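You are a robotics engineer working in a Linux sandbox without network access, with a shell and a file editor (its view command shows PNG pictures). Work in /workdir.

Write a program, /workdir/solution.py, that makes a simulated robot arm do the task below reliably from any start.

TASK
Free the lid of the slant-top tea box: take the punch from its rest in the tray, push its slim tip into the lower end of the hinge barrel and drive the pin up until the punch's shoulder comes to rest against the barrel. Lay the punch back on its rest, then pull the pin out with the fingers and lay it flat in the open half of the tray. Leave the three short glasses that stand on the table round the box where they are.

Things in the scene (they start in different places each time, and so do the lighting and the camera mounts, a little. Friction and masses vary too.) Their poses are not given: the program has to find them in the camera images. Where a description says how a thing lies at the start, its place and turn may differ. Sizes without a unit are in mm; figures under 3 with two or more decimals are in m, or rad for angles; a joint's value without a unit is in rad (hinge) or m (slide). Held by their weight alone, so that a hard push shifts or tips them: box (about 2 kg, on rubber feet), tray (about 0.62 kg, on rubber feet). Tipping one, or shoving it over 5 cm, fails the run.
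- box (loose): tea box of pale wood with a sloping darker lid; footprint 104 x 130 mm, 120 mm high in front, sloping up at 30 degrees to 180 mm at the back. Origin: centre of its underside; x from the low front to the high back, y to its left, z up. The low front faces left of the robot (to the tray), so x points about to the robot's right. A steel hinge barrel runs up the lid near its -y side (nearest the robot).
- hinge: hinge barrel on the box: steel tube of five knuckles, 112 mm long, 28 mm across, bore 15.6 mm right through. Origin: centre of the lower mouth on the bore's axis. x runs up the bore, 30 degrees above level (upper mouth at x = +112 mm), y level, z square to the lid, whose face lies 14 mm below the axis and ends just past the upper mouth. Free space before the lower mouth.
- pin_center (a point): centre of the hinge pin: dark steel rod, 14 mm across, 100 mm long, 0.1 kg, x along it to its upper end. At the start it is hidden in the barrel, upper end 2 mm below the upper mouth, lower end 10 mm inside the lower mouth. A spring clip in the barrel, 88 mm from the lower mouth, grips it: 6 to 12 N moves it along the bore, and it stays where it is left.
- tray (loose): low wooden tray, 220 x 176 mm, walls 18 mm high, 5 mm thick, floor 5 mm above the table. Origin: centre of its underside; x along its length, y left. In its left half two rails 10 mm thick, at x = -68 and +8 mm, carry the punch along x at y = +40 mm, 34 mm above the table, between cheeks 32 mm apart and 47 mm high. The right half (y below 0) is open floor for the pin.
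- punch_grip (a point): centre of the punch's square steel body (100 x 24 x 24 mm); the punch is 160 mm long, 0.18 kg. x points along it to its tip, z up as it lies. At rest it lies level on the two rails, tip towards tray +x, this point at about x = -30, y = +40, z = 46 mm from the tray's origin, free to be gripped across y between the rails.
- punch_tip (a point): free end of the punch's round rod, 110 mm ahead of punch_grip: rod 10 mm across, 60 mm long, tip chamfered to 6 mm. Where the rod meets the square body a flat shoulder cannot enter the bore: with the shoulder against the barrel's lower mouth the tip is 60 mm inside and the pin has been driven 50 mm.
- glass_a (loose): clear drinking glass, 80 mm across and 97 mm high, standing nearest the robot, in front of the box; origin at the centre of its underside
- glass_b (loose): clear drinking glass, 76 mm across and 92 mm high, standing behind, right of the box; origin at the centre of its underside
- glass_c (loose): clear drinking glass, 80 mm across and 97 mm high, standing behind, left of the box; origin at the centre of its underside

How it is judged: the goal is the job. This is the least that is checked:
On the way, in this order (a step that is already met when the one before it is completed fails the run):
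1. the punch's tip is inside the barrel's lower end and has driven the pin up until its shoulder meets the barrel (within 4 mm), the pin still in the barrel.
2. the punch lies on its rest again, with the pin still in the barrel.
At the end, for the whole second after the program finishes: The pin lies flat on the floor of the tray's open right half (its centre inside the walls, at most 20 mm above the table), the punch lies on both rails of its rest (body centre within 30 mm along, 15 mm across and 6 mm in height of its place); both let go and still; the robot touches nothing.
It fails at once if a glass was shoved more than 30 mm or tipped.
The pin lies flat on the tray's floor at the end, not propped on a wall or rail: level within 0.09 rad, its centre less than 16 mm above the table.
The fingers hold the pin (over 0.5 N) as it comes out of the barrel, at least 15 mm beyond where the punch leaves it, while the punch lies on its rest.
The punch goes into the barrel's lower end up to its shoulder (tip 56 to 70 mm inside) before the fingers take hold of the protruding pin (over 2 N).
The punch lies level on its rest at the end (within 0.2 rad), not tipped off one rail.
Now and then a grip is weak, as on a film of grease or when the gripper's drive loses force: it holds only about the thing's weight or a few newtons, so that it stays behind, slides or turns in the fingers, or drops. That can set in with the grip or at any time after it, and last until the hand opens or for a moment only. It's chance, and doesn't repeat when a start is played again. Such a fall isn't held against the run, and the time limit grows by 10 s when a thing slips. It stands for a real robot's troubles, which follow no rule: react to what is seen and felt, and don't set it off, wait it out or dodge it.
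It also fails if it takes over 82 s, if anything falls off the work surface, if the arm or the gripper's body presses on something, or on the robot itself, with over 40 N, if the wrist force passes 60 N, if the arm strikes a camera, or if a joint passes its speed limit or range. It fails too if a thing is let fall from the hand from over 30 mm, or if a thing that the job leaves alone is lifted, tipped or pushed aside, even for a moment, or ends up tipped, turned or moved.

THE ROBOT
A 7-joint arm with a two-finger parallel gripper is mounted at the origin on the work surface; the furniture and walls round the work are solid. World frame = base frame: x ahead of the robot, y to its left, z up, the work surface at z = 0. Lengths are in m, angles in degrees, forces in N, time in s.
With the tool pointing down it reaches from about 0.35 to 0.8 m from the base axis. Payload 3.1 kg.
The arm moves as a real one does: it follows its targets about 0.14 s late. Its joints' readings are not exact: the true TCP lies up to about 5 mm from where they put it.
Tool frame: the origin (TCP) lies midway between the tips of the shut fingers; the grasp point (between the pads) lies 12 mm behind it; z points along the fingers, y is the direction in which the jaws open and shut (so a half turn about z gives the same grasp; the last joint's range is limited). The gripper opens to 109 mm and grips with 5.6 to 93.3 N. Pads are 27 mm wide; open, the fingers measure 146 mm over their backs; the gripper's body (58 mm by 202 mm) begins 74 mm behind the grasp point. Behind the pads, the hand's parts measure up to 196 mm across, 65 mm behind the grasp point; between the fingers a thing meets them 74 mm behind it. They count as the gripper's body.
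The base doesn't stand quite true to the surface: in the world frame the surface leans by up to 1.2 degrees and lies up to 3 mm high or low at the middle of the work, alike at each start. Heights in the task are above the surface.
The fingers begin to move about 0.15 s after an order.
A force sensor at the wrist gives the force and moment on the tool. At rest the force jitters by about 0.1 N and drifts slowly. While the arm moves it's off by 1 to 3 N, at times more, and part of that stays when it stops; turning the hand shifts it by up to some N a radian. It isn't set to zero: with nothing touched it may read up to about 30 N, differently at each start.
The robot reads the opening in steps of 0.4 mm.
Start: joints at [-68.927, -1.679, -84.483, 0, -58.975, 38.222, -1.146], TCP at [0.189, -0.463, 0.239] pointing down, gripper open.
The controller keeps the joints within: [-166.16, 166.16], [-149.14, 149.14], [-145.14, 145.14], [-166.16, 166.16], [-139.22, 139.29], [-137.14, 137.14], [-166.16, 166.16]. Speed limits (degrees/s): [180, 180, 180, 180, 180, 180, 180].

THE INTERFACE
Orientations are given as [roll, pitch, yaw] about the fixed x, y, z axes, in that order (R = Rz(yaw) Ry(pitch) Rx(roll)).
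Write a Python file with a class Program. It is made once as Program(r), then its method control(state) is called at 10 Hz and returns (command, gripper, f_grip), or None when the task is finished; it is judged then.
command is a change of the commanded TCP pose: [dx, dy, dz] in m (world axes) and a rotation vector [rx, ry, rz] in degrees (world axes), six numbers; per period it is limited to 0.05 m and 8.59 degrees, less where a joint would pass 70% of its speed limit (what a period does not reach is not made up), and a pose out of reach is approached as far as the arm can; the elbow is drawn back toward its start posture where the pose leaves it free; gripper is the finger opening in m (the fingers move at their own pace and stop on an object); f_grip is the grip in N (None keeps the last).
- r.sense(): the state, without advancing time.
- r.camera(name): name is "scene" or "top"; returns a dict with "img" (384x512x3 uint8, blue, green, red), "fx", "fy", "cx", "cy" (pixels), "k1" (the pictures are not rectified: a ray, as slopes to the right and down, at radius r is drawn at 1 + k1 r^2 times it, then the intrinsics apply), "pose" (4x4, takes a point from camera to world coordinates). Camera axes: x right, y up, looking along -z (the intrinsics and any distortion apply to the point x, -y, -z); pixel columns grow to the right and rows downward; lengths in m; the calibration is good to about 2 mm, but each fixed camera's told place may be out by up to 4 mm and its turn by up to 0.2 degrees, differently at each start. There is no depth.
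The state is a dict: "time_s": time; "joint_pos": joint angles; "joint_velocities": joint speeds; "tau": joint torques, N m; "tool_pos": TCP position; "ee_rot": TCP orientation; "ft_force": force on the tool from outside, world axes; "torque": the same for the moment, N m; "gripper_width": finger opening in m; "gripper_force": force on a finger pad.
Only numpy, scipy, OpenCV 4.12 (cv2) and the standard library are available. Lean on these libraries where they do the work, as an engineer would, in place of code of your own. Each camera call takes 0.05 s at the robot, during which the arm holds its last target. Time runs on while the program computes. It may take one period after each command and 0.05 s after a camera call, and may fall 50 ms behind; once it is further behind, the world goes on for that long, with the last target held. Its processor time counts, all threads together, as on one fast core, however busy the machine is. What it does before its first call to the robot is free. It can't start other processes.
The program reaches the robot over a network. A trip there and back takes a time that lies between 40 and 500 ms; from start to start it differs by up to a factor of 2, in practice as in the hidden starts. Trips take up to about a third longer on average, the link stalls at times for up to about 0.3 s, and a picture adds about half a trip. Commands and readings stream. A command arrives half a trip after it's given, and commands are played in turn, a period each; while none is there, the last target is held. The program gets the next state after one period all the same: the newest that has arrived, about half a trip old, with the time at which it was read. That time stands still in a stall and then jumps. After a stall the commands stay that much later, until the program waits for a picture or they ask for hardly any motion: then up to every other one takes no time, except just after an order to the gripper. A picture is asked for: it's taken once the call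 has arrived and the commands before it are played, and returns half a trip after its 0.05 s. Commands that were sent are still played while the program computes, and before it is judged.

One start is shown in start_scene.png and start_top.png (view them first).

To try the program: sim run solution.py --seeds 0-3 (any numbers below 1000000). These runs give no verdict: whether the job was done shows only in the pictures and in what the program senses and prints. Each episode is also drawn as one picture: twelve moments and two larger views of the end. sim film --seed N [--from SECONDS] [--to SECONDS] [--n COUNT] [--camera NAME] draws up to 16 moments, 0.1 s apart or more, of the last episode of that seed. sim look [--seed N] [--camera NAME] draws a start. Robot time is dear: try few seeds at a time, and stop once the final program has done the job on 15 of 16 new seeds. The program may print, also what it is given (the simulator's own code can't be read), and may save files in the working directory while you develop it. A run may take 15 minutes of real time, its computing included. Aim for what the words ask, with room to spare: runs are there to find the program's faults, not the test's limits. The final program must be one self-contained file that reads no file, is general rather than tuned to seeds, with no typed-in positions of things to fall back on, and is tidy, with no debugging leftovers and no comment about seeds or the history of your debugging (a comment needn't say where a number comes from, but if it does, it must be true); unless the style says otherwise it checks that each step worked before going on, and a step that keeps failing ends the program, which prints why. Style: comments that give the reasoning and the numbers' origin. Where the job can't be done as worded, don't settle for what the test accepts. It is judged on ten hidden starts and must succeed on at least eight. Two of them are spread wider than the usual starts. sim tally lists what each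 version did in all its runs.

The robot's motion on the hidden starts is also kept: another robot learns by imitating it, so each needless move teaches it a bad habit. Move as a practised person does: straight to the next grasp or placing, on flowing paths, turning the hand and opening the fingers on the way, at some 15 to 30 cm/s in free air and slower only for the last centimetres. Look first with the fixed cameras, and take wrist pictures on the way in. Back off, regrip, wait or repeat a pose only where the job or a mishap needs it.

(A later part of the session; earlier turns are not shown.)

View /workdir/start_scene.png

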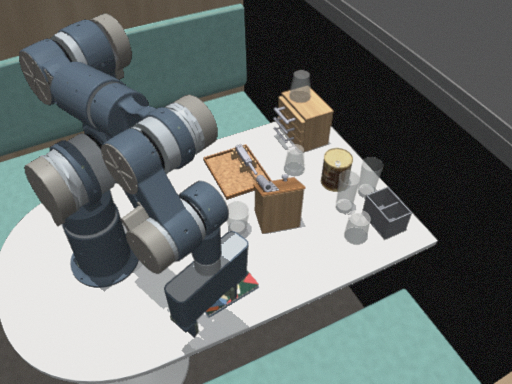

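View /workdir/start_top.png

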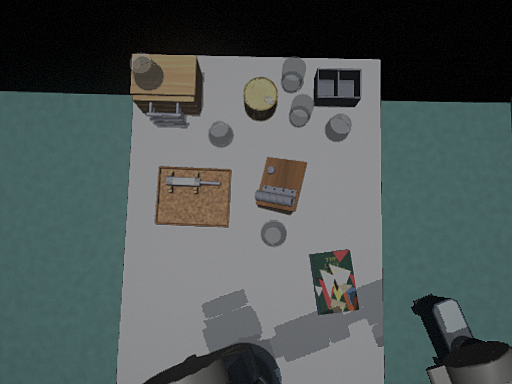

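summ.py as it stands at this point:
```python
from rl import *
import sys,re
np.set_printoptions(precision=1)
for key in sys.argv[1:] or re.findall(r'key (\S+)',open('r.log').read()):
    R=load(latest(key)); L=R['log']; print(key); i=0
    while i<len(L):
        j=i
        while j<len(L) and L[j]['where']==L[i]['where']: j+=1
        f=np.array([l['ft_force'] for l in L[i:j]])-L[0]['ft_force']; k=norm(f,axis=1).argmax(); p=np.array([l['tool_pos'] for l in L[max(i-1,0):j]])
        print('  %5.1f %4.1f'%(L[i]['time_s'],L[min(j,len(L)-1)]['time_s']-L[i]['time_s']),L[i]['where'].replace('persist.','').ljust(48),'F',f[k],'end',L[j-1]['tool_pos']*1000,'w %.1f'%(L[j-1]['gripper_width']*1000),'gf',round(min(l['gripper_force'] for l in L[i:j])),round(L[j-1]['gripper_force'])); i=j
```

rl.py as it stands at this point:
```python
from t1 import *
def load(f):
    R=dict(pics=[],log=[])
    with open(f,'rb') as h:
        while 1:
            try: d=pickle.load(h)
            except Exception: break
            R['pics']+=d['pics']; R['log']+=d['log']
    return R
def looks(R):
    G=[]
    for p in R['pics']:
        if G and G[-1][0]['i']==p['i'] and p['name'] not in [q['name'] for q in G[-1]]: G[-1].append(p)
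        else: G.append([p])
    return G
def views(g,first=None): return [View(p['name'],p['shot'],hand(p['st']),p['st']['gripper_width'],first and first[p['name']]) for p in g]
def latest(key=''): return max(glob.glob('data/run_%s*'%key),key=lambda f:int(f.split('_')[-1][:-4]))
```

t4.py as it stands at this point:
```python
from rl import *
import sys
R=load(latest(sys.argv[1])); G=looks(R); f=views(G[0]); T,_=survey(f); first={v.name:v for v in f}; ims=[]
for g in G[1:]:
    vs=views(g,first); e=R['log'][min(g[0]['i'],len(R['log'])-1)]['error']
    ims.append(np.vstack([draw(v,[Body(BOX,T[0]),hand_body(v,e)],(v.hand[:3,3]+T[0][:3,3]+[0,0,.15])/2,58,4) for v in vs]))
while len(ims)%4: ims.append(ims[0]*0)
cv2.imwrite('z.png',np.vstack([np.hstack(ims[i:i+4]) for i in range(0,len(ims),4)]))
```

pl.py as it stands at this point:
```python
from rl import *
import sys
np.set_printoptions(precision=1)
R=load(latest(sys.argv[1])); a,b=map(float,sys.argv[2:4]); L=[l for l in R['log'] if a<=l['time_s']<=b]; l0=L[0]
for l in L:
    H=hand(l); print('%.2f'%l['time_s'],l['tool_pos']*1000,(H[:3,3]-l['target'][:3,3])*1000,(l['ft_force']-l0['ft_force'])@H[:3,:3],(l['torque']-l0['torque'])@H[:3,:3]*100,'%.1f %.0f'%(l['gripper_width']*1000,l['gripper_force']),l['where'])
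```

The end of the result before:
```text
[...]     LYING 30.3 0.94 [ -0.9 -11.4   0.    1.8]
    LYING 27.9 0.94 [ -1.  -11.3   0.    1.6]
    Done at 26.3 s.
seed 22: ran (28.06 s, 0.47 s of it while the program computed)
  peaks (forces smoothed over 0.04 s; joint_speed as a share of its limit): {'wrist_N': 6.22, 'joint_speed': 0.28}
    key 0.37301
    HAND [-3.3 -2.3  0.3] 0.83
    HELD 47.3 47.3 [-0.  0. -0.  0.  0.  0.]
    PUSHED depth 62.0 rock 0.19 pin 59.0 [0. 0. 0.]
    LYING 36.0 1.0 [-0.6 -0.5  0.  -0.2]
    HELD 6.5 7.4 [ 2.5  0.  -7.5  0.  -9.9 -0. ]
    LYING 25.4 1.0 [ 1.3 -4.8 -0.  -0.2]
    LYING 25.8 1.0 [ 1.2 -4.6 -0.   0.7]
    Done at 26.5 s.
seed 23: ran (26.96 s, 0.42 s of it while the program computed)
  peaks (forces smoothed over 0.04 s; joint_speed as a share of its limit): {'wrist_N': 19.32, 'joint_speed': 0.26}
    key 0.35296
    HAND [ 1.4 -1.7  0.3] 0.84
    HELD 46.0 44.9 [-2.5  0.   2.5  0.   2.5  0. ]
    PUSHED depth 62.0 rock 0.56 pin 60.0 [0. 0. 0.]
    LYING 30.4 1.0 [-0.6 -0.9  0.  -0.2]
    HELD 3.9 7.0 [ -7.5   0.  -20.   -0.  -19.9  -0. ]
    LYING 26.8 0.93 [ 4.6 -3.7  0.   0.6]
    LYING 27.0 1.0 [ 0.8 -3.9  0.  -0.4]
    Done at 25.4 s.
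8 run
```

```bash
cd /workdir; sed -n '/seed 18: ran/,/seed 20: ran/p' r.log | awk '/^       [0-9]/{ if($2>-9 && $2<66 && !skip) print; next} {print} /LYING/{n++}' | awk '/HELD [0-9]\./{skip=1} /^seed/{skip=0} !skip' | awk 'NR<175' | cut -c1-70 | paste - - | column -t -s$'\t'; python3 summ.py 0.33977 | tail -14; sed -n '/seed 21: ran/,/PUSHED/p' r.log | tail -22
```

```bash
cd /workdir; cat > t4.py <<'E'
from rl import *
import sys
R=load(latest(sys.argv[1])); G=looks(R); f=views(G[0]); T,_=survey(f); first={v.name:v for v in f}; ims=[]
sel=[int(a) for a in sys.argv[2:]] or range(1,len(G))
for k in sel:
    g=G[k]; vs=views(g,first); e=R['log'][min(g[0]['i'],len(R['log'])-1)]['error']; print(k,g[0]['st']['time_s'],g[0]['where'])
    c=[draw(v,[],v.hand[:3,3]+[0,-.03,0],38,6) for v in vs]
    ims.append(np.vstack(c*2)[:912])
while len(ims)%4: ims.append(ims[0]*0)
cv2.imwrite('z.png',np.vstack([np.hstack(ims[i:i+4]) for i in range(0,len(ims),4)]))
E
python3 t4.py 0.34981 2 3 4 6; cp z.png z2.png;  python3 t4.py 0.33977 1 2 3 5; python3 -c "
import cv2,numpy as np
cv2.imwrite('z.png',np.vstack([cv2.imread('z.png'),cv2.imread('z2.png')]))"
```

View /workdir/z.png

```text
   26.4  2.9 pin_round.pull_pin.move                          F [ 2.3  0.5 -0.7] end [ 509.3 -140.9  200.2] w 40.0 gf 0 0
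   29.3  0.4 pin_round.pull_pin.grasp                         F [ 0.7 -0.3 -0.6] end [ 509.2 -142.7  197.6] w 29.2 gf 0 0
   29.7  1.2 pin_round.pull_pin                               F [ 2.6  1.7 -4.6] end [ 500.1 -176.1  216.8] w 13.0 gf 60 60
   30.9  2.5 pin_round.lay_pin.move                           F [ 2.8  4.4 -2.9] end [479.  156.9 118.4] w 13.0 gf 60 60
   33.4  0.1 pin_round.lay_pin.wait                           F [-0.2  0.1 -1.5] end [470.2 174.7 107.6] w 13.0 gf 60 60
   33.5  1.9 pin_round.lay_pin.move                           F [ 0.3  1.5 -2.6] end [462.1 195.4   5.1] w 13.7 gf 6 6
   35.4  0.1 pin_round.lay_pin.wait                           F [ 0.3  0.4 -1.5] end [462.2 195.4   4.5] w 13.7 gf 6 6
   35.5  0.3 pin_round.lay_pin.release                        F [-0.6 -0.2  3.4] end [462.2 195.4   4.4] w 13.7 gf 8 9
   35.8  0.1 pin_round.lay_pin.move                           F [-14.2  -0.2  20.1] end [457.7 194.9   4.5] w 23.4 gf 10 10
   35.9  0.9 pin_round.lay_pin.move.back_off                  F [-11.7   1.4  19.9] end [456.4 194.8  13.7] w 28.1 gf 0 0
   36.8  0.3 pin_round.release                                F [ 0.5 -0.1  1. ] end [458.8 195.4  34.2] w 28.1 gf 0 0
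   37.1  1.7 pin_round.search_table.move                      F [-0.1  0.8 -1.5] end [383.9 328.6 239.8] w 33.8 gf 0 0
   38.8  0.2 pin_round.search_table.wait                      F [0.4 0.5 1. ] end [377.1 339.5 248.1] w 33.8 gf 0 0
   39.0  0.0                                                  F [ 0.5  0.1 -0.4] end [376.6 339.5 248. ] w 33.8 gf 0 0
       8.93 -3.5 [ 0.2 -0.7  1. ] 60
       9.04 -1.1 [ 0.1 -0.9  0.6] 60
       9.14 1.1 [-0.4 -1.2  1.1] 60
       9.23 3.2 [-0.6 -0.9  1.1] 60
       9.34 5.6 [ 0.2 -0.9  1. ] 60
       9.44 7.8 [-0.1 -0.9  0.7] 60
       9.53 8.6 [-3.2 -0.4  1. ] 60
       9.63 10.5 [-4.  -0.6  0.8] 60
       9.74 14.8 [-3.9 -1.   1.4] 60
       9.83 18.7 [-3.6 -0.5  0.6] 60
       9.83 18.7 [-3.6 -0.5  0.6] 60
       9.83 18.7 [-3.6 -0.5  0.6] 60
       10.13 27.5 [-2.9 -1.1  0.4] 60
       10.23 27.7 [-4.  -0.6  1.7] 60
       10.34 31.0 [-3.6 -0.9  1.4] 60
       10.43 35.0 [-3.6 -0.9  0.7] 60
       10.53 38.8 [-3.3 -0.9 -0.4] 60
       10.57 40.8 [-4.  -0.8  0.2] 60
       10.73 47.1 [-3.3 -0.9  0.6] 60
       10.84 50.9 [-3.4 -1.3  0.1] 60
       10.93 53.0 [-3.4 -1.2  0.1] 60
    PUSHED depth 58.6 rock 0.01 pin 58.5 [0. 0. 0.]
bash: column: command not found
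```

```text
2 10.7167 ['punch_round', 'drive']
3 13.9833 ['punch_round', 'drive']
4 15.7833 ['punch_round', 'lay_punch']
6 20.9 ['punch_round', 'drive']
1 7.55 ['punch_round', 'drive']
2 10.3917 ['punch_round', 'drive']
3 12.1083 ['punch_round', 'lay_punch']
5 17.125 ['punch_round', 'drive']
```

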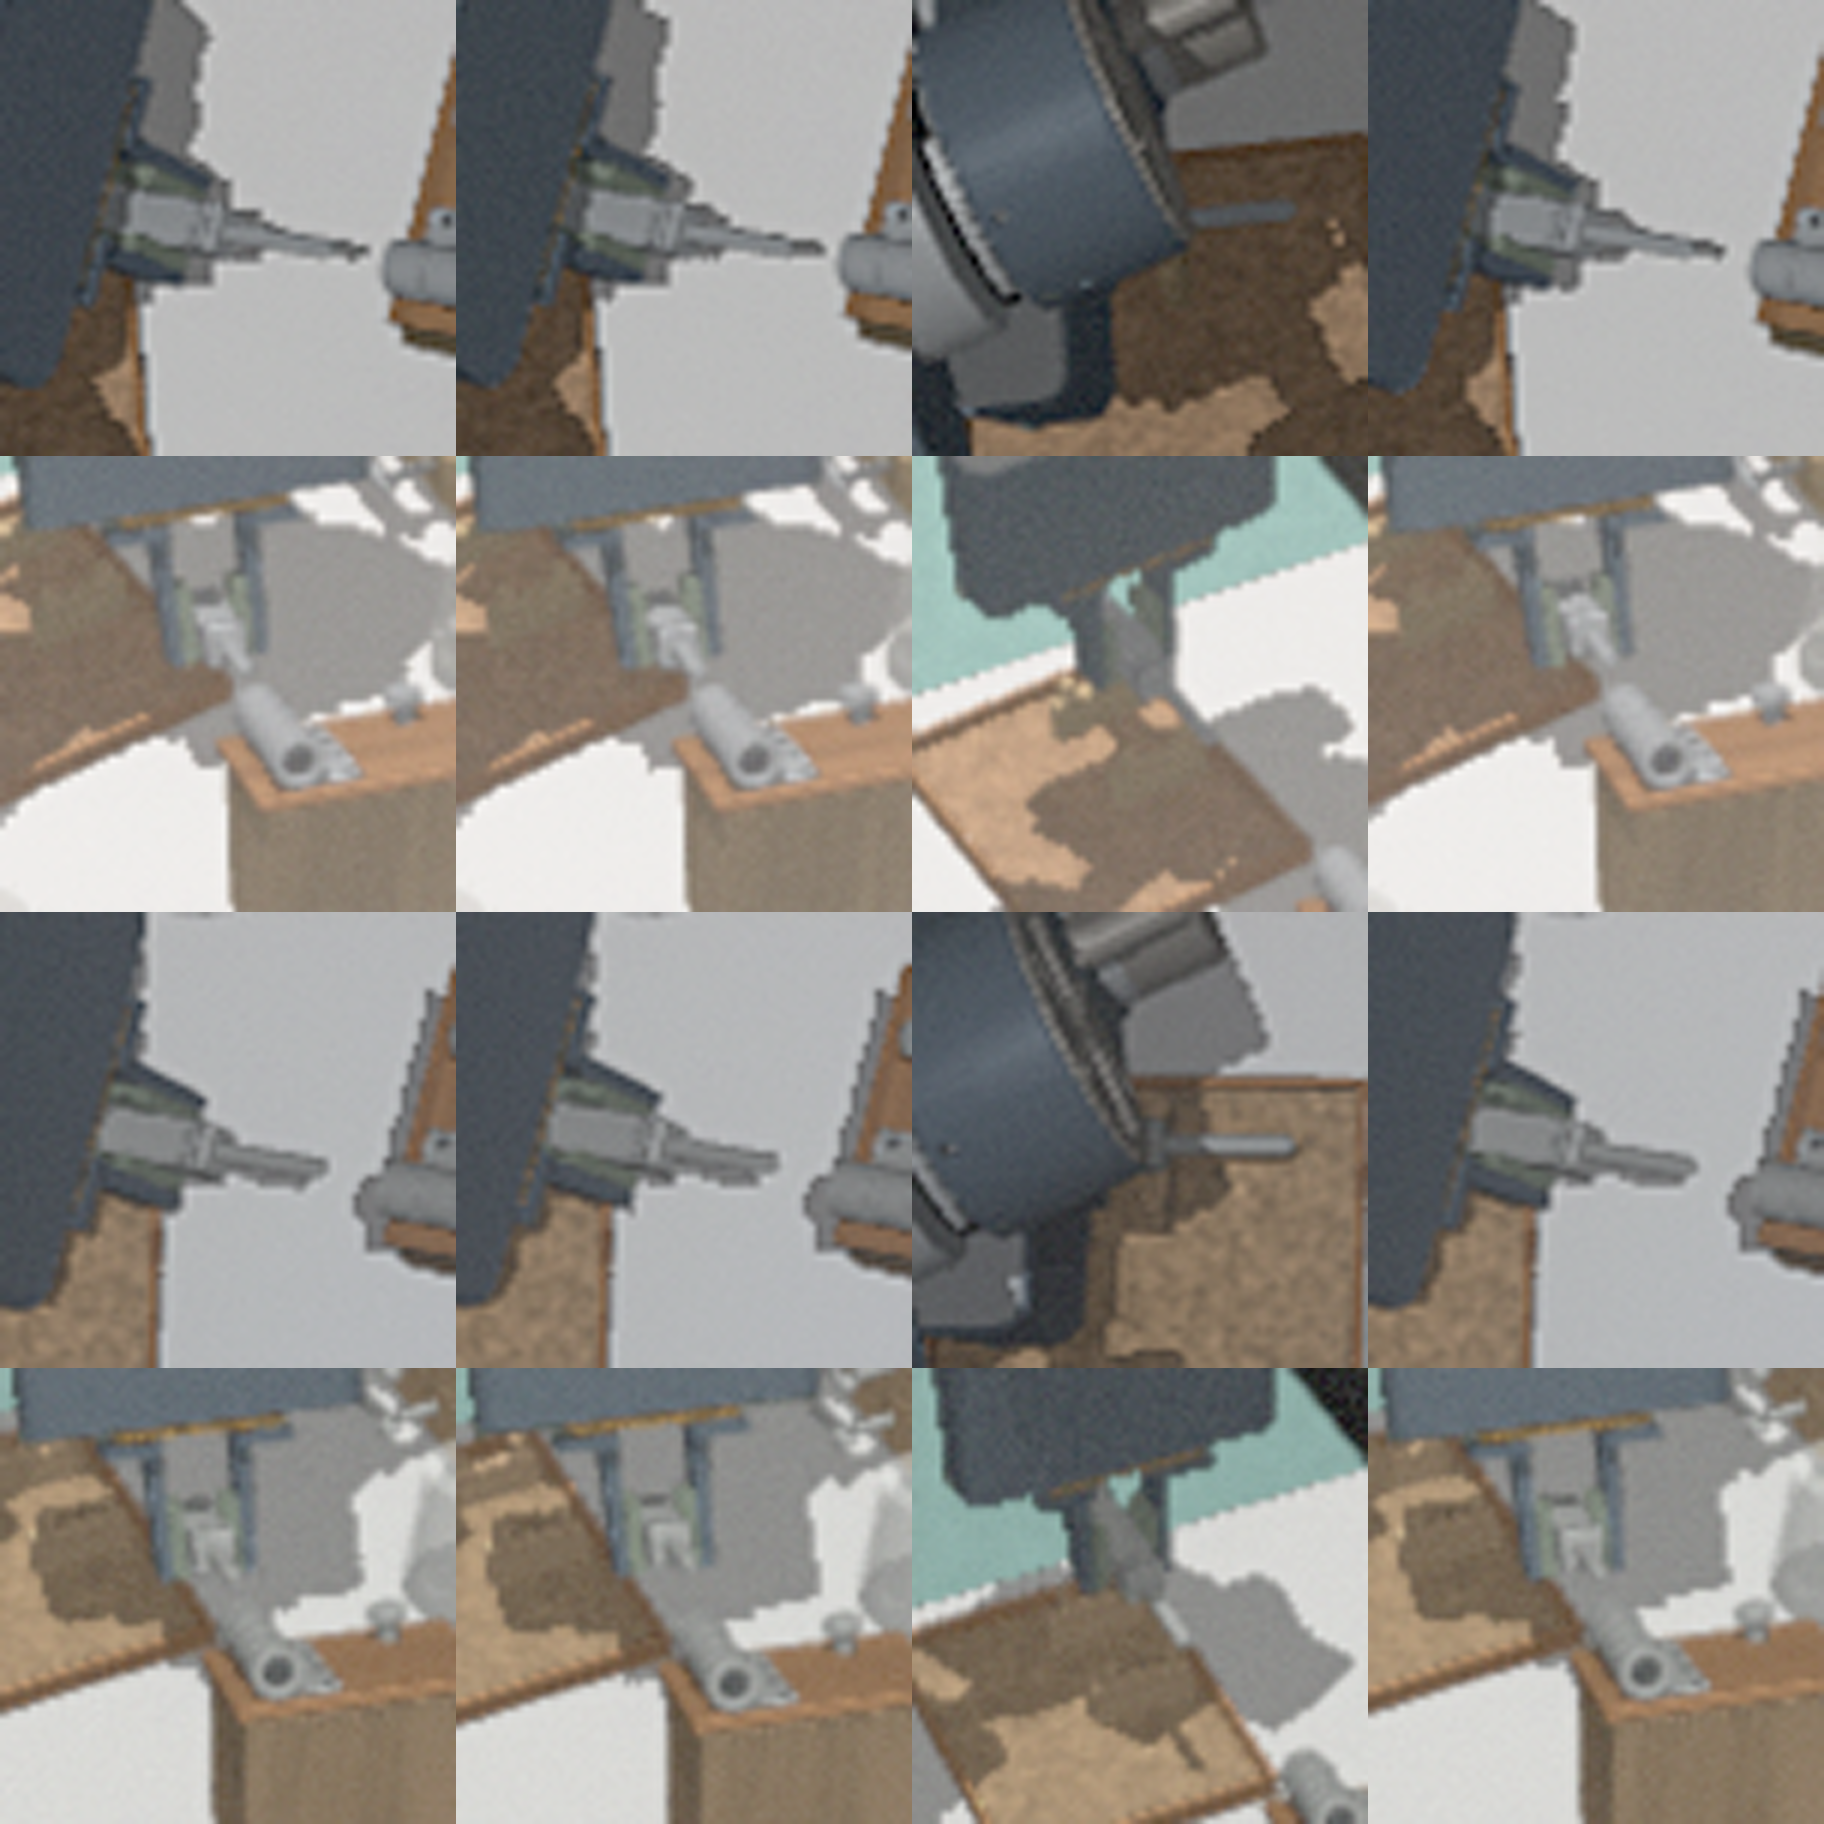

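```bash
cd /workdir; sed -n '/seed 18: ran/,/seed 19: ran/p' r.log | head -100 | cut -c5-60 | paste - - ; python3 pl.py 0.33977 4.5 7.8 | cut -c1-130;  python3 pl.py 0.33977 35 36.2| cut -c1-130; python3 pl.py 0.36835 8.8 11.6 | cut -c1-130
```

```text
 18: ran (40.83 s, 1.51 s of it while the program comput	aks (forces smoothed over 0.04 s; joint_speed as a share
inted:	SURVEY [99. 91. 99.] [2.2 1.1 0. ] 0.72
key 0.33977	HAND [ 3.4 -0.1  0.5] 0.74
HELD 40.6 41.7 [ -7.5   0.  -12.5  -0.   -2.5   0. ]	   7.86 -26.7 [0.3 0.  0.6] 60
   7.96 -26.6 [-0.1  0.7  0.9] 60	   8.06 -25.1 [-0.1 -0.   0.6] 60
   8.16 -22.5 [-0.1 -0.1  1.8] 60	   8.27 -19.1 [ 0.1 -0.2  1. ] 60
   8.37 -15.8 [ 0.6 -0.2  0.7] 60	   8.46 -13.0 [ 0.1 -0.2 -0. ] 60
   8.56 -10.0 [0.1 0.1 0.2] 60	   8.67 -7.1 [ 0.4 -0.3  0.7] 60
   8.77 -5.1 [ 0.  -0.   0.8] 60	   8.87 -3.0 [-0.2  0.2  0. ] 60
   8.96 -1.0 [-0.1 -0.   0.4] 60	   9.06 -0.5 [-4.9 -0.8  0.7] 60
9.2 s: the tip missed the bore	HELD 40.6 43.6 [  0.    0.  -10.    0.   -2.5  -0. ]
10.3 s: the grip is not good enough to push with	HELD 37.7 38.4 [ 0. -0. -5.  0.  0. -0.]
LYING 31.9 1.0 [ 0.1 -1.4  0.   0.7]	HAND [ 3.4 -0.2  0.9] 0.72
HELD 41.0 41.4 [-2.5  0.   0.   0.   2.5 -0. ]	   17.42 -26.2 [-0.3 -0.2  1.4] 60
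   17.52 -26.0 [-0.2 -0.4  1.7] 60	   17.63 -24.5 [-0.6 -0.5  1.3] 60
   17.73 -22.6 [-0.7 -0.3  1.2] 60	   17.83 -18.9 [-0.6 -1.   1.6] 60
   17.93 -15.9 [-0.6 -0.3  0.8] 60	   18.02 -12.8 [0.  0.2 0.3] 60
   18.13 -9.5 [ 0.1 -0.2  1.6] 60	   18.23 -7.1 [ 0.5 -0.5  1.6] 60
   18.33 -5.0 [-0.1 -0.3  1.4] 60	   18.43 -3.0 [-0.  -0.3  0.9] 60
   18.53 -0.6 [-0.2 -0.4  1.2] 60	   18.62 1.5 [-0.   0.1  1.2] 60
   18.73 3.7 [ 0.1 -0.1  0.8] 60	   18.82 5.9 [ 0.1 -0.2  1.3] 60
   18.93 8.3 [-0.2 -0.3  1.1] 60	   19.03 9.8 [-3.3 -0.5  1.1] 60
   19.12 11.4 [-3.5  0.2  1.1] 60	   19.23 16.2 [-3.5 -0.3  0.8] 60
   19.33 20.1 [-3.3  0.2  1.3] 60	   19.43 23.9 [-3.  -0.3  1.3] 60
   19.53 28.4 [-3.3  0.5  0.5] 60	   19.63 32.6 [-1.5  0.5  1.2] 25
PUSHED depth 39.8 rock -0.05 pin 35.0 [0. 0. 0.]	   20.23 39.1 [-3.1 -0.2  1.5] 60
   20.32 39.3 [-3.3  0.2  1.6] 60	   20.42 41.0 [-3.7 -0.4  1.9] 60
   20.52 44.2 [-3.9 -0.4  1.2] 60	   20.62 47.7 [-3.7 -0.9  0.4] 60
   20.73 52.2 [-3.2 -0.1  1.4] 60	   20.82 55.8 [-3.5  0.1  1. ] 60
   20.93 59.0 [-3.3 -0.9  2.4] 60	   21.02 61.5 [-3.9 -0.7  2.5] 60
   21.12 62.8 [-4.  -0.4  3.8] 60	   21.23 64.1 [-4.1 -0.4  1.9] 60
PUSHED depth 66.9 rock 0.77 pin 58.5 [ 0.  -0.5  1.4]	HELD 33.3 34.6 [-5.   0.  -7.5 -0.  -5.  -0. ]
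LYING 27.7 1.0 [-5.1 -1.4  0.   0.4]	   29.82 -0.6 [-0.4  1.1  0. ] 60
   29.92 -0.5 [-2.1  0.8 -0.3] 60	   30.02 0.6 [-4.   1.9 -0.7] 60
   30.12 4.0 [-3.7  0.9 -0.8] 60	   30.22 9.0 [-3.8  1.7 -1.3] 60
   30.32 14.3 [-4.2  1.7 -1.9] 60	   30.41 18.9 [-3.8  1.6 -2. ] 60
   30.52 24.4 [-2.9  1.4 -2.1] 60	   30.62 28.7 [-3.1  1.4 -1.2] 60
   30.73 32.6 [-4.   1.8  0. ] 60	   30.82 39.0 [ 0.4  1.  -0.6] 60
   30.93 43.4 [-0.6  1.4 -1.4] 60	HELD 3.7 7.2 [  2.5  -0.  -17.5  -0.  -19.9   0. ]
36.8 s: the hand met something	GLASS [ 735. -240.    0.] 64.22653884887694
GLASS [755.  65.   0.] 62.21534576416015	GLASS [ 795. -150.    0.] 44.30917282104491
GLASS [340. -65.   0.] 43.78653945922851	GLASS [ 855. -240.    0.] 33.809276199340815
GLASS [ 855. -310.    0.] 14.536149597167968	LYING 75.1 1.0 [ 1.2 -1.9 -0.  -0.3]
Done at 39.0 s.	 19: ran (42.1 s, 0.74 s of it while the program compute
4.54 [524.6 213.4 133.4] [-14.  -25.3  83. ] [0. 0. 0.] [0. 0. 0.] 50.0 0 persist.punch_round.take.move
4.63 [530.3 225.2 116.1] [ -8.4 -13.5  75.9] [ 0.5  0.6 -0.3] [-0.1  1.8 -0.2] 50.0 0 persist.punch_round.take.move
4.73 [533.7 233.   95.4] [-5.  -5.8 62.1] [ 0.7 -0.6 -2.8] [-5.8  0.9 -0.9] 50.0 0 persist.punch_round.take.move
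4.83 [535.9 236.4  75.6] [-2.9 -2.4 46.6] [ 0.5  0.5 -1.4] [ 0.9 -0.9 -0.1] 50.0 0 persist.punch_round.take.move
4.93 [536.2 237.   58.4] [-2.6 -1.8 31.7] [ 0.4 -0.7 -2. ] [-6.8 -5.4 -0.7] 50.0 0 persist.punch_round.take.move
5.03 [537.2 237.4  46.1] [-1.6 -1.3 20.5] [ 0.9 -1.3 -2.4] [-5.6 -6.6 -1.8] 50.0 0 persist.punch_round.take.move
5.14 [538.5 238.2  37.4] [-0.3 -0.6 12. ] [ 0.8 -0.8 -1.3] [-4.5 -5.4 -0.2] 50.0 0 persist.punch_round.take.move
5.22 [539.  238.5  32.8] [ 0.1 -0.2  7.3] [ 1.1 -0.2 -1.4] [-5.3 -6.   0.7] 50.0 0 persist.punch_round.take.grasp
5.33 [539.1 238.8  28.7] [0.3 0.  3.3] [ 0.8 -0.7 -1.4] [-4.6 -6.3 -0.2] 50.0 0 persist.punch_round.take.grasp
5.44 [539.2 239.   26.6] [0.4 0.2 1.2] [ 0.8 -0.9 -1.3] [-5.3 -6.5 -0. ] 50.0 0 persist.punch_round.take.grasp
5.54 [539.3 239.   25.7] [0.4 0.2 0.3] [ 0.9 -0.7 -1.2] [-5.7 -6.9 -0.1] 49.3 0 persist.punch_round.take.grasp
5.63 [539.3 239.1  25.5] [0.5 0.3 0.1] [ 0.8 -0.8 -1.4] [-5.1 -5.6 -0.8] 36.0 0 persist.punch_round.take.grasp
5.74 [539.4 239.1  25.5] [ 0.5  0.3 -0.6] [ 0.9 -0.8 -1. ] [-8.9 -7.1 -0.4] 23.8 60 persist.punch_round.drive.move
5.84 [539.4 239.1  25.5] [ 0.6  0.3 -4.2] [ 0.9 -1.1  0.9] [-14.6  -9.7  -0.8] 23.8 60 persist.punch_round.drive.move
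5.93 [539.5 239.1  25.4] [  0.6   0.3 -13.7] [ 1.  -0.9  0.3] [-11.2  -8.2  -0.5] 23.8 17 persist.punch_round.drive.move
6.04 [539.5 239.1  25.3] [  0.4   1.8 -28.7] [ 0.6 -0.2 -1.1] [ 1.9 -1.8  0.2] 23.8 14 persist.punch_round.drive.move
6.13 [538.5 238.7  25.3] [ -1.7   7.4 -44.4] [ 0.8 -0.1 -2.8] [ 5.  -2.7  1.4] 23.8 14 persist.punch_round.drive.move
6.24 [535.4 237.4  30. ] [ -7.3  19.2 -50.9] [ 0.3 -1.4 -4.7] [-13.9  -9.    0. ] 23.8 14 persist.punch_round.drive.move
6.34 [537.3 237.3  43.1] [ -9.3  39.4 -41.8] [ 0.4 -2.2 -3.6] [-4.9  1.3 -0.2] 23.8 60 persist.punch_round.drive.move
6.44 [540.7 234.4  60.6] [-10.6  61.4 -23.4] [-0.3 -1.8 -1.7] [-4.   8.1  1.1] 23.8 60 persist.punch_round.drive.move
6.53 [543.6 226.6  74.7] [-12.7  80.   -6.7] [ 0.2 -0.4 -1.7] [-2.7 13.   0.8] 23.8 60 persist.punch_round.drive.move
6.64 [547.2 210.1  85. ] [-13.8  88.5   6. ] [ 1.  -0.6 -1.5] [-9.9 18.5  2.1] 23.8 60 persist.punch_round.drive.move
6.73 [551.7 191.2  88.2] [-13.2  89.9  11.2] [ 0.   0.3 -2.3] [ 1.3 31.9  2.7] 23.8 60 persist.punch_round.drive.move
6.83 [555.5 166.7  86.2] [-11.9  78.6  10.5] [-1.1 -1.1 -2.8] [-3.6 44.7  2.6] 23.8 60 persist.punch_round.drive.move
6.93 [559.8 141.5  82.6] [-8.8 59.5  7.5] [ 0.4 -0.3 -3.5] [-0.4 58.   5.6] 23.8 60 persist.punch_round.drive.move
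7.03 [563.6 118.3  79.1] [-5.2 37.7  4.1] [ 0.9 -0.8 -4.4] [ 5.1 67.2  6.4] 23.8 60 persist.punch_round.drive.move
7.13 [565.9 101.   75.8] [-2.9 20.4  0.8] [-0.8 -0.5 -3.9] [ 3.5 81.7  5.5] 23.8 60 persist.punch_round.drive.wait
7.23 [567.8  89.8  73.8] [-1.   9.2 -1.2] [-0.3 -0.3 -3.8] [ 8.1 89.5  7.6] 23.8 60 persist.punch_round.drive.wait
7.34 [568.6  84.1  73.7] [ 1.5  4.2 -2.3] [-0.2  0.7 -4. ] [ 5.  95.6  8.5] 23.8 60 persist.punch_round.drive.push_home.stroke
35.08 [462.3 195.4   8.3] [0.4 0.2 3.5] [0. 0. 0.] [0. 0. 0.] 13.7 6 persist.pin_round.lay_pin.move
35.17 [462.1 195.4   6.4] [0.3 0.2 1.9] [-0.  -0.2 -0. ] [ 0.2 -0.5  1. ] 13.7 6 persist.pin_round.lay_pin.move
35.27 [462.1 195.4   5.1] [0.2 0.2 0.7] [-0.3 -0.2  0.6] [-0.4 -1.8  2.3] 13.7 6 persist.pin_round.lay_pin.move
35.38 [462.2 195.4   4.5] [0.3 0.2 0.1] [-0.4 -0.2  0.4] [ 1.4 -1.7  0.6] 13.7 6 persist.pin_round.lay_pin.wait
35.48 [462.2 195.4   4.5] [0.3 0.2 0. ] [ 0.2 -0.8  3.5] [-2.8 -5.8  0.3] 13.7 8 persist.pin_round.lay_pin.release
35.58 [462.2 195.4   4.5] [0.3 0.2 0. ] [-0.1 -1.   3.5] [-10.9  -4.1   1.8] 13.7 8 persist.pin_round.lay_pin.release
35.67 [462.2 195.4   4.4] [0.3 0.2 0. ] [ 0.1 -1.2  5.3] [-15.8  -6.    0.9] 13.7 9 persist.pin_round.lay_pin.release
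35.77 [457.7 194.9   4.5] [-4.2 -0.3 -0.5] [ -1.1 -14.7  21.9] [-264.7   41.1    6.1] 23.4 10 persist.pin_round.lay_pin.move
35.88 [457.7 194.9   4.5] [-2.8 -0.2 -0.3] [ -2.5 -10.9  19.4] [-225.    54.2    9. ] 23.0 9 persist.pin_round.lay_pin.move.back_o
35.98 [457.6 194.9   4.5] [-1.5 -0.1 -0.2] [ -2.4 -11.4  19.9] [-228.9   53.7    8.3] 23.4 9 persist.pin_round.lay_pin.move.back_o
36.08 [457.1 194.9   4.5] [-0.6 -0.1  0. ] [ -2.4 -12.2  20.4] [-233.1   54.8    9. ] 24.5 9 persist.pin_round.lay_pin.move.back_o
36.18 [456.1 194.8   4.6] [-1.7 -0.2  0.1] [ -2.4 -12.2  21.8] [-228.1   54.6    8.6] 26.6 10 persist.pin_round.lay_pin.move.back_
8.83 [587.6  47.7  67.4] [ 1.9  5.9 -3.3] [0. 0. 0.] [0. 0. 0.] 23.8 60 persist.punch_round.drive.push_home.stroke
8.93 [587.1  46.   68.4] [ 1.9  6.  -3.4] [0.  0.  0.4] [-1.4 -0.2 -0.5] 23.8 60 persist.punch_round.drive.push_home.stroke
9.04 [586.3  43.9  69.3] [ 1.6  5.7 -3.6] [-0.1 -0.2 -0.1] [-0.9 -1.5 -1.5] 23.8 60 persist.punch_round.drive.push_home.stroke
9.14 [585.8  42.   70.3] [ 1.5  5.7 -3.6] [-0.6 -0.4  0.5] [-1.3 -1.  -0.1] 23.8 60 persist.punch_round.drive.push_home.stroke
9.23 [585.4  40.2  71.4] [ 1.6  5.8 -3.7] [-0.8 -0.2  0.5] [-0.4 -1.   1.4] 23.8 60 persist.punch_round.drive.push_home.stroke
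9.34 [584.8  38.2  72.5] [ 1.5  5.6 -3.6] [-0.  -0.2  0.4] [-0.7 -0.5  1.3] 23.8 60 persist.punch_round.drive.push_home.stroke
9.44 [584.3  36.3  73.6] [ 1.8  6.6 -4.2] [-0.3 -0.1  0.1] [-1.6  0.3 -0.7] 23.8 60 persist.punch_round.drive.push_home.stroke
9.53 [584.6  35.6  74.1] [ 2.9  9.2 -5.7] [-3.4  0.4  0.4] [ 1.  61.5 -2.6] 23.8 60 persist.punch_round.drive.push_home.stroke
9.63 [584.1  34.1  75.1] [ 3.3 11.1 -6.7] [-4.2  0.1  0.2] [-1.2 78.9 -0. ] 23.8 60 persist.punch_round.drive.push_home.stroke
9.74 [582.8  30.4  77.1] [ 2.9 10.8 -6.7] [-4.1 -0.3  0.8] [-1.7 70.7 -0.7] 23.8 60 persist.punch_round.drive.push_home.stroke
9.83 [582.1  27.2  79.1] [ 3.  10.9 -6.7] [-3.9  0.2 -0.1] [-0.7 74.8 -1. ] 23.8 60 persist.punch_round.drive.push_home.stroke
9.83 [582.1  27.2  79.1] [ 3.9 14.2 -8.7] [-3.9  0.2 -0.1] [-0.7 74.8 -1. ] 23.8 60 persist.punch_round.drive.push_home.stroke
9.83 [582.1  27.2  79.1] [  4.8  17.6 -10.6] [-3.9  0.2 -0.1] [-0.7 74.8 -1. ] 23.8 60 persist.punch_round.drive.push_home.stroke
10.13 [580.4  19.8  83.6] [ 3.9 13.6 -8.1] [-3.1 -0.3 -0.2] [-1.2 71.8 -1.3] 23.8 60 persist.punch_round.drive.push_home.stroke
10.23 [579.9  19.5  83.3] [  4.3  16.7 -10.4] [-4.2  0.2  1.1] [ 1.4 70.4  1.2] 23.8 60 persist.punch_round.drive.push_home.stroke
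10.34 [578.8  16.7  84.8] [  4.   16.9 -10.7] [-3.9 -0.2  0.8] [-3.3 68.5 -1.3] 23.8 60 persist.punch_round.drive.push_home.stroke
10.43 [578.4  13.4  87.1] [ 4.  15.6 -9.6] [-3.8 -0.1  0.1] [-2.9 79.4 -1.1] 23.8 60 persist.punch_round.drive.push_home.stroke
10.53 [577.7  10.3  89. ] [ 3.8 13.8 -8.4] [-3.5 -0.2 -1.1] [-0.3 84.7  0.7] 23.8 60 persist.punch_round.drive.push_home.stroke
10.57 [577.2   8.5  90. ] [ 3.5 13.1 -8. ] [-4.2 -0.  -0.4] [-0.6 81.8  0.4] 23.8 60 persist.punch_round.drive.push_home.stroke
10.73 [575.8   3.3  93.1] [ 2.3  8.8 -5.5] [-3.5 -0.2 -0. ] [-1.7 80.6 -0.8] 23.8 60 persist.punch_round.drive.push_home.stroke
10.84 [575.    0.1  95. ] [ 1.7  6.3 -4. ] [-3.6 -0.5 -0.5] [-2.  81.8  0.1] 23.8 60 persist.punch_round.drive.push_home.stroke
10.93 [574.6  -1.7  96.1] [ 1.3  4.6 -3. ] [-3.6 -0.5 -0.5] [-0.6 82.4 -0.9] 23.8 60 persist.punch_round.drive.push_home.wait
11.04 [574.1  -3.3  97. ] [ 0.8  3.  -2.1] [-3.5 -0.3 -0.2] [-1.9 80.3 -1.1] 23.8 60 persist.punch_round.drive.push_home.wait
11.14 [573.8  -4.3  97.5] [ 0.4  1.5 -1.3] [-3.7 -0.2 -0.2] [-0.2 79.1 -0. ] 23.8 60 persist.punch_round.lay_punch.move
```

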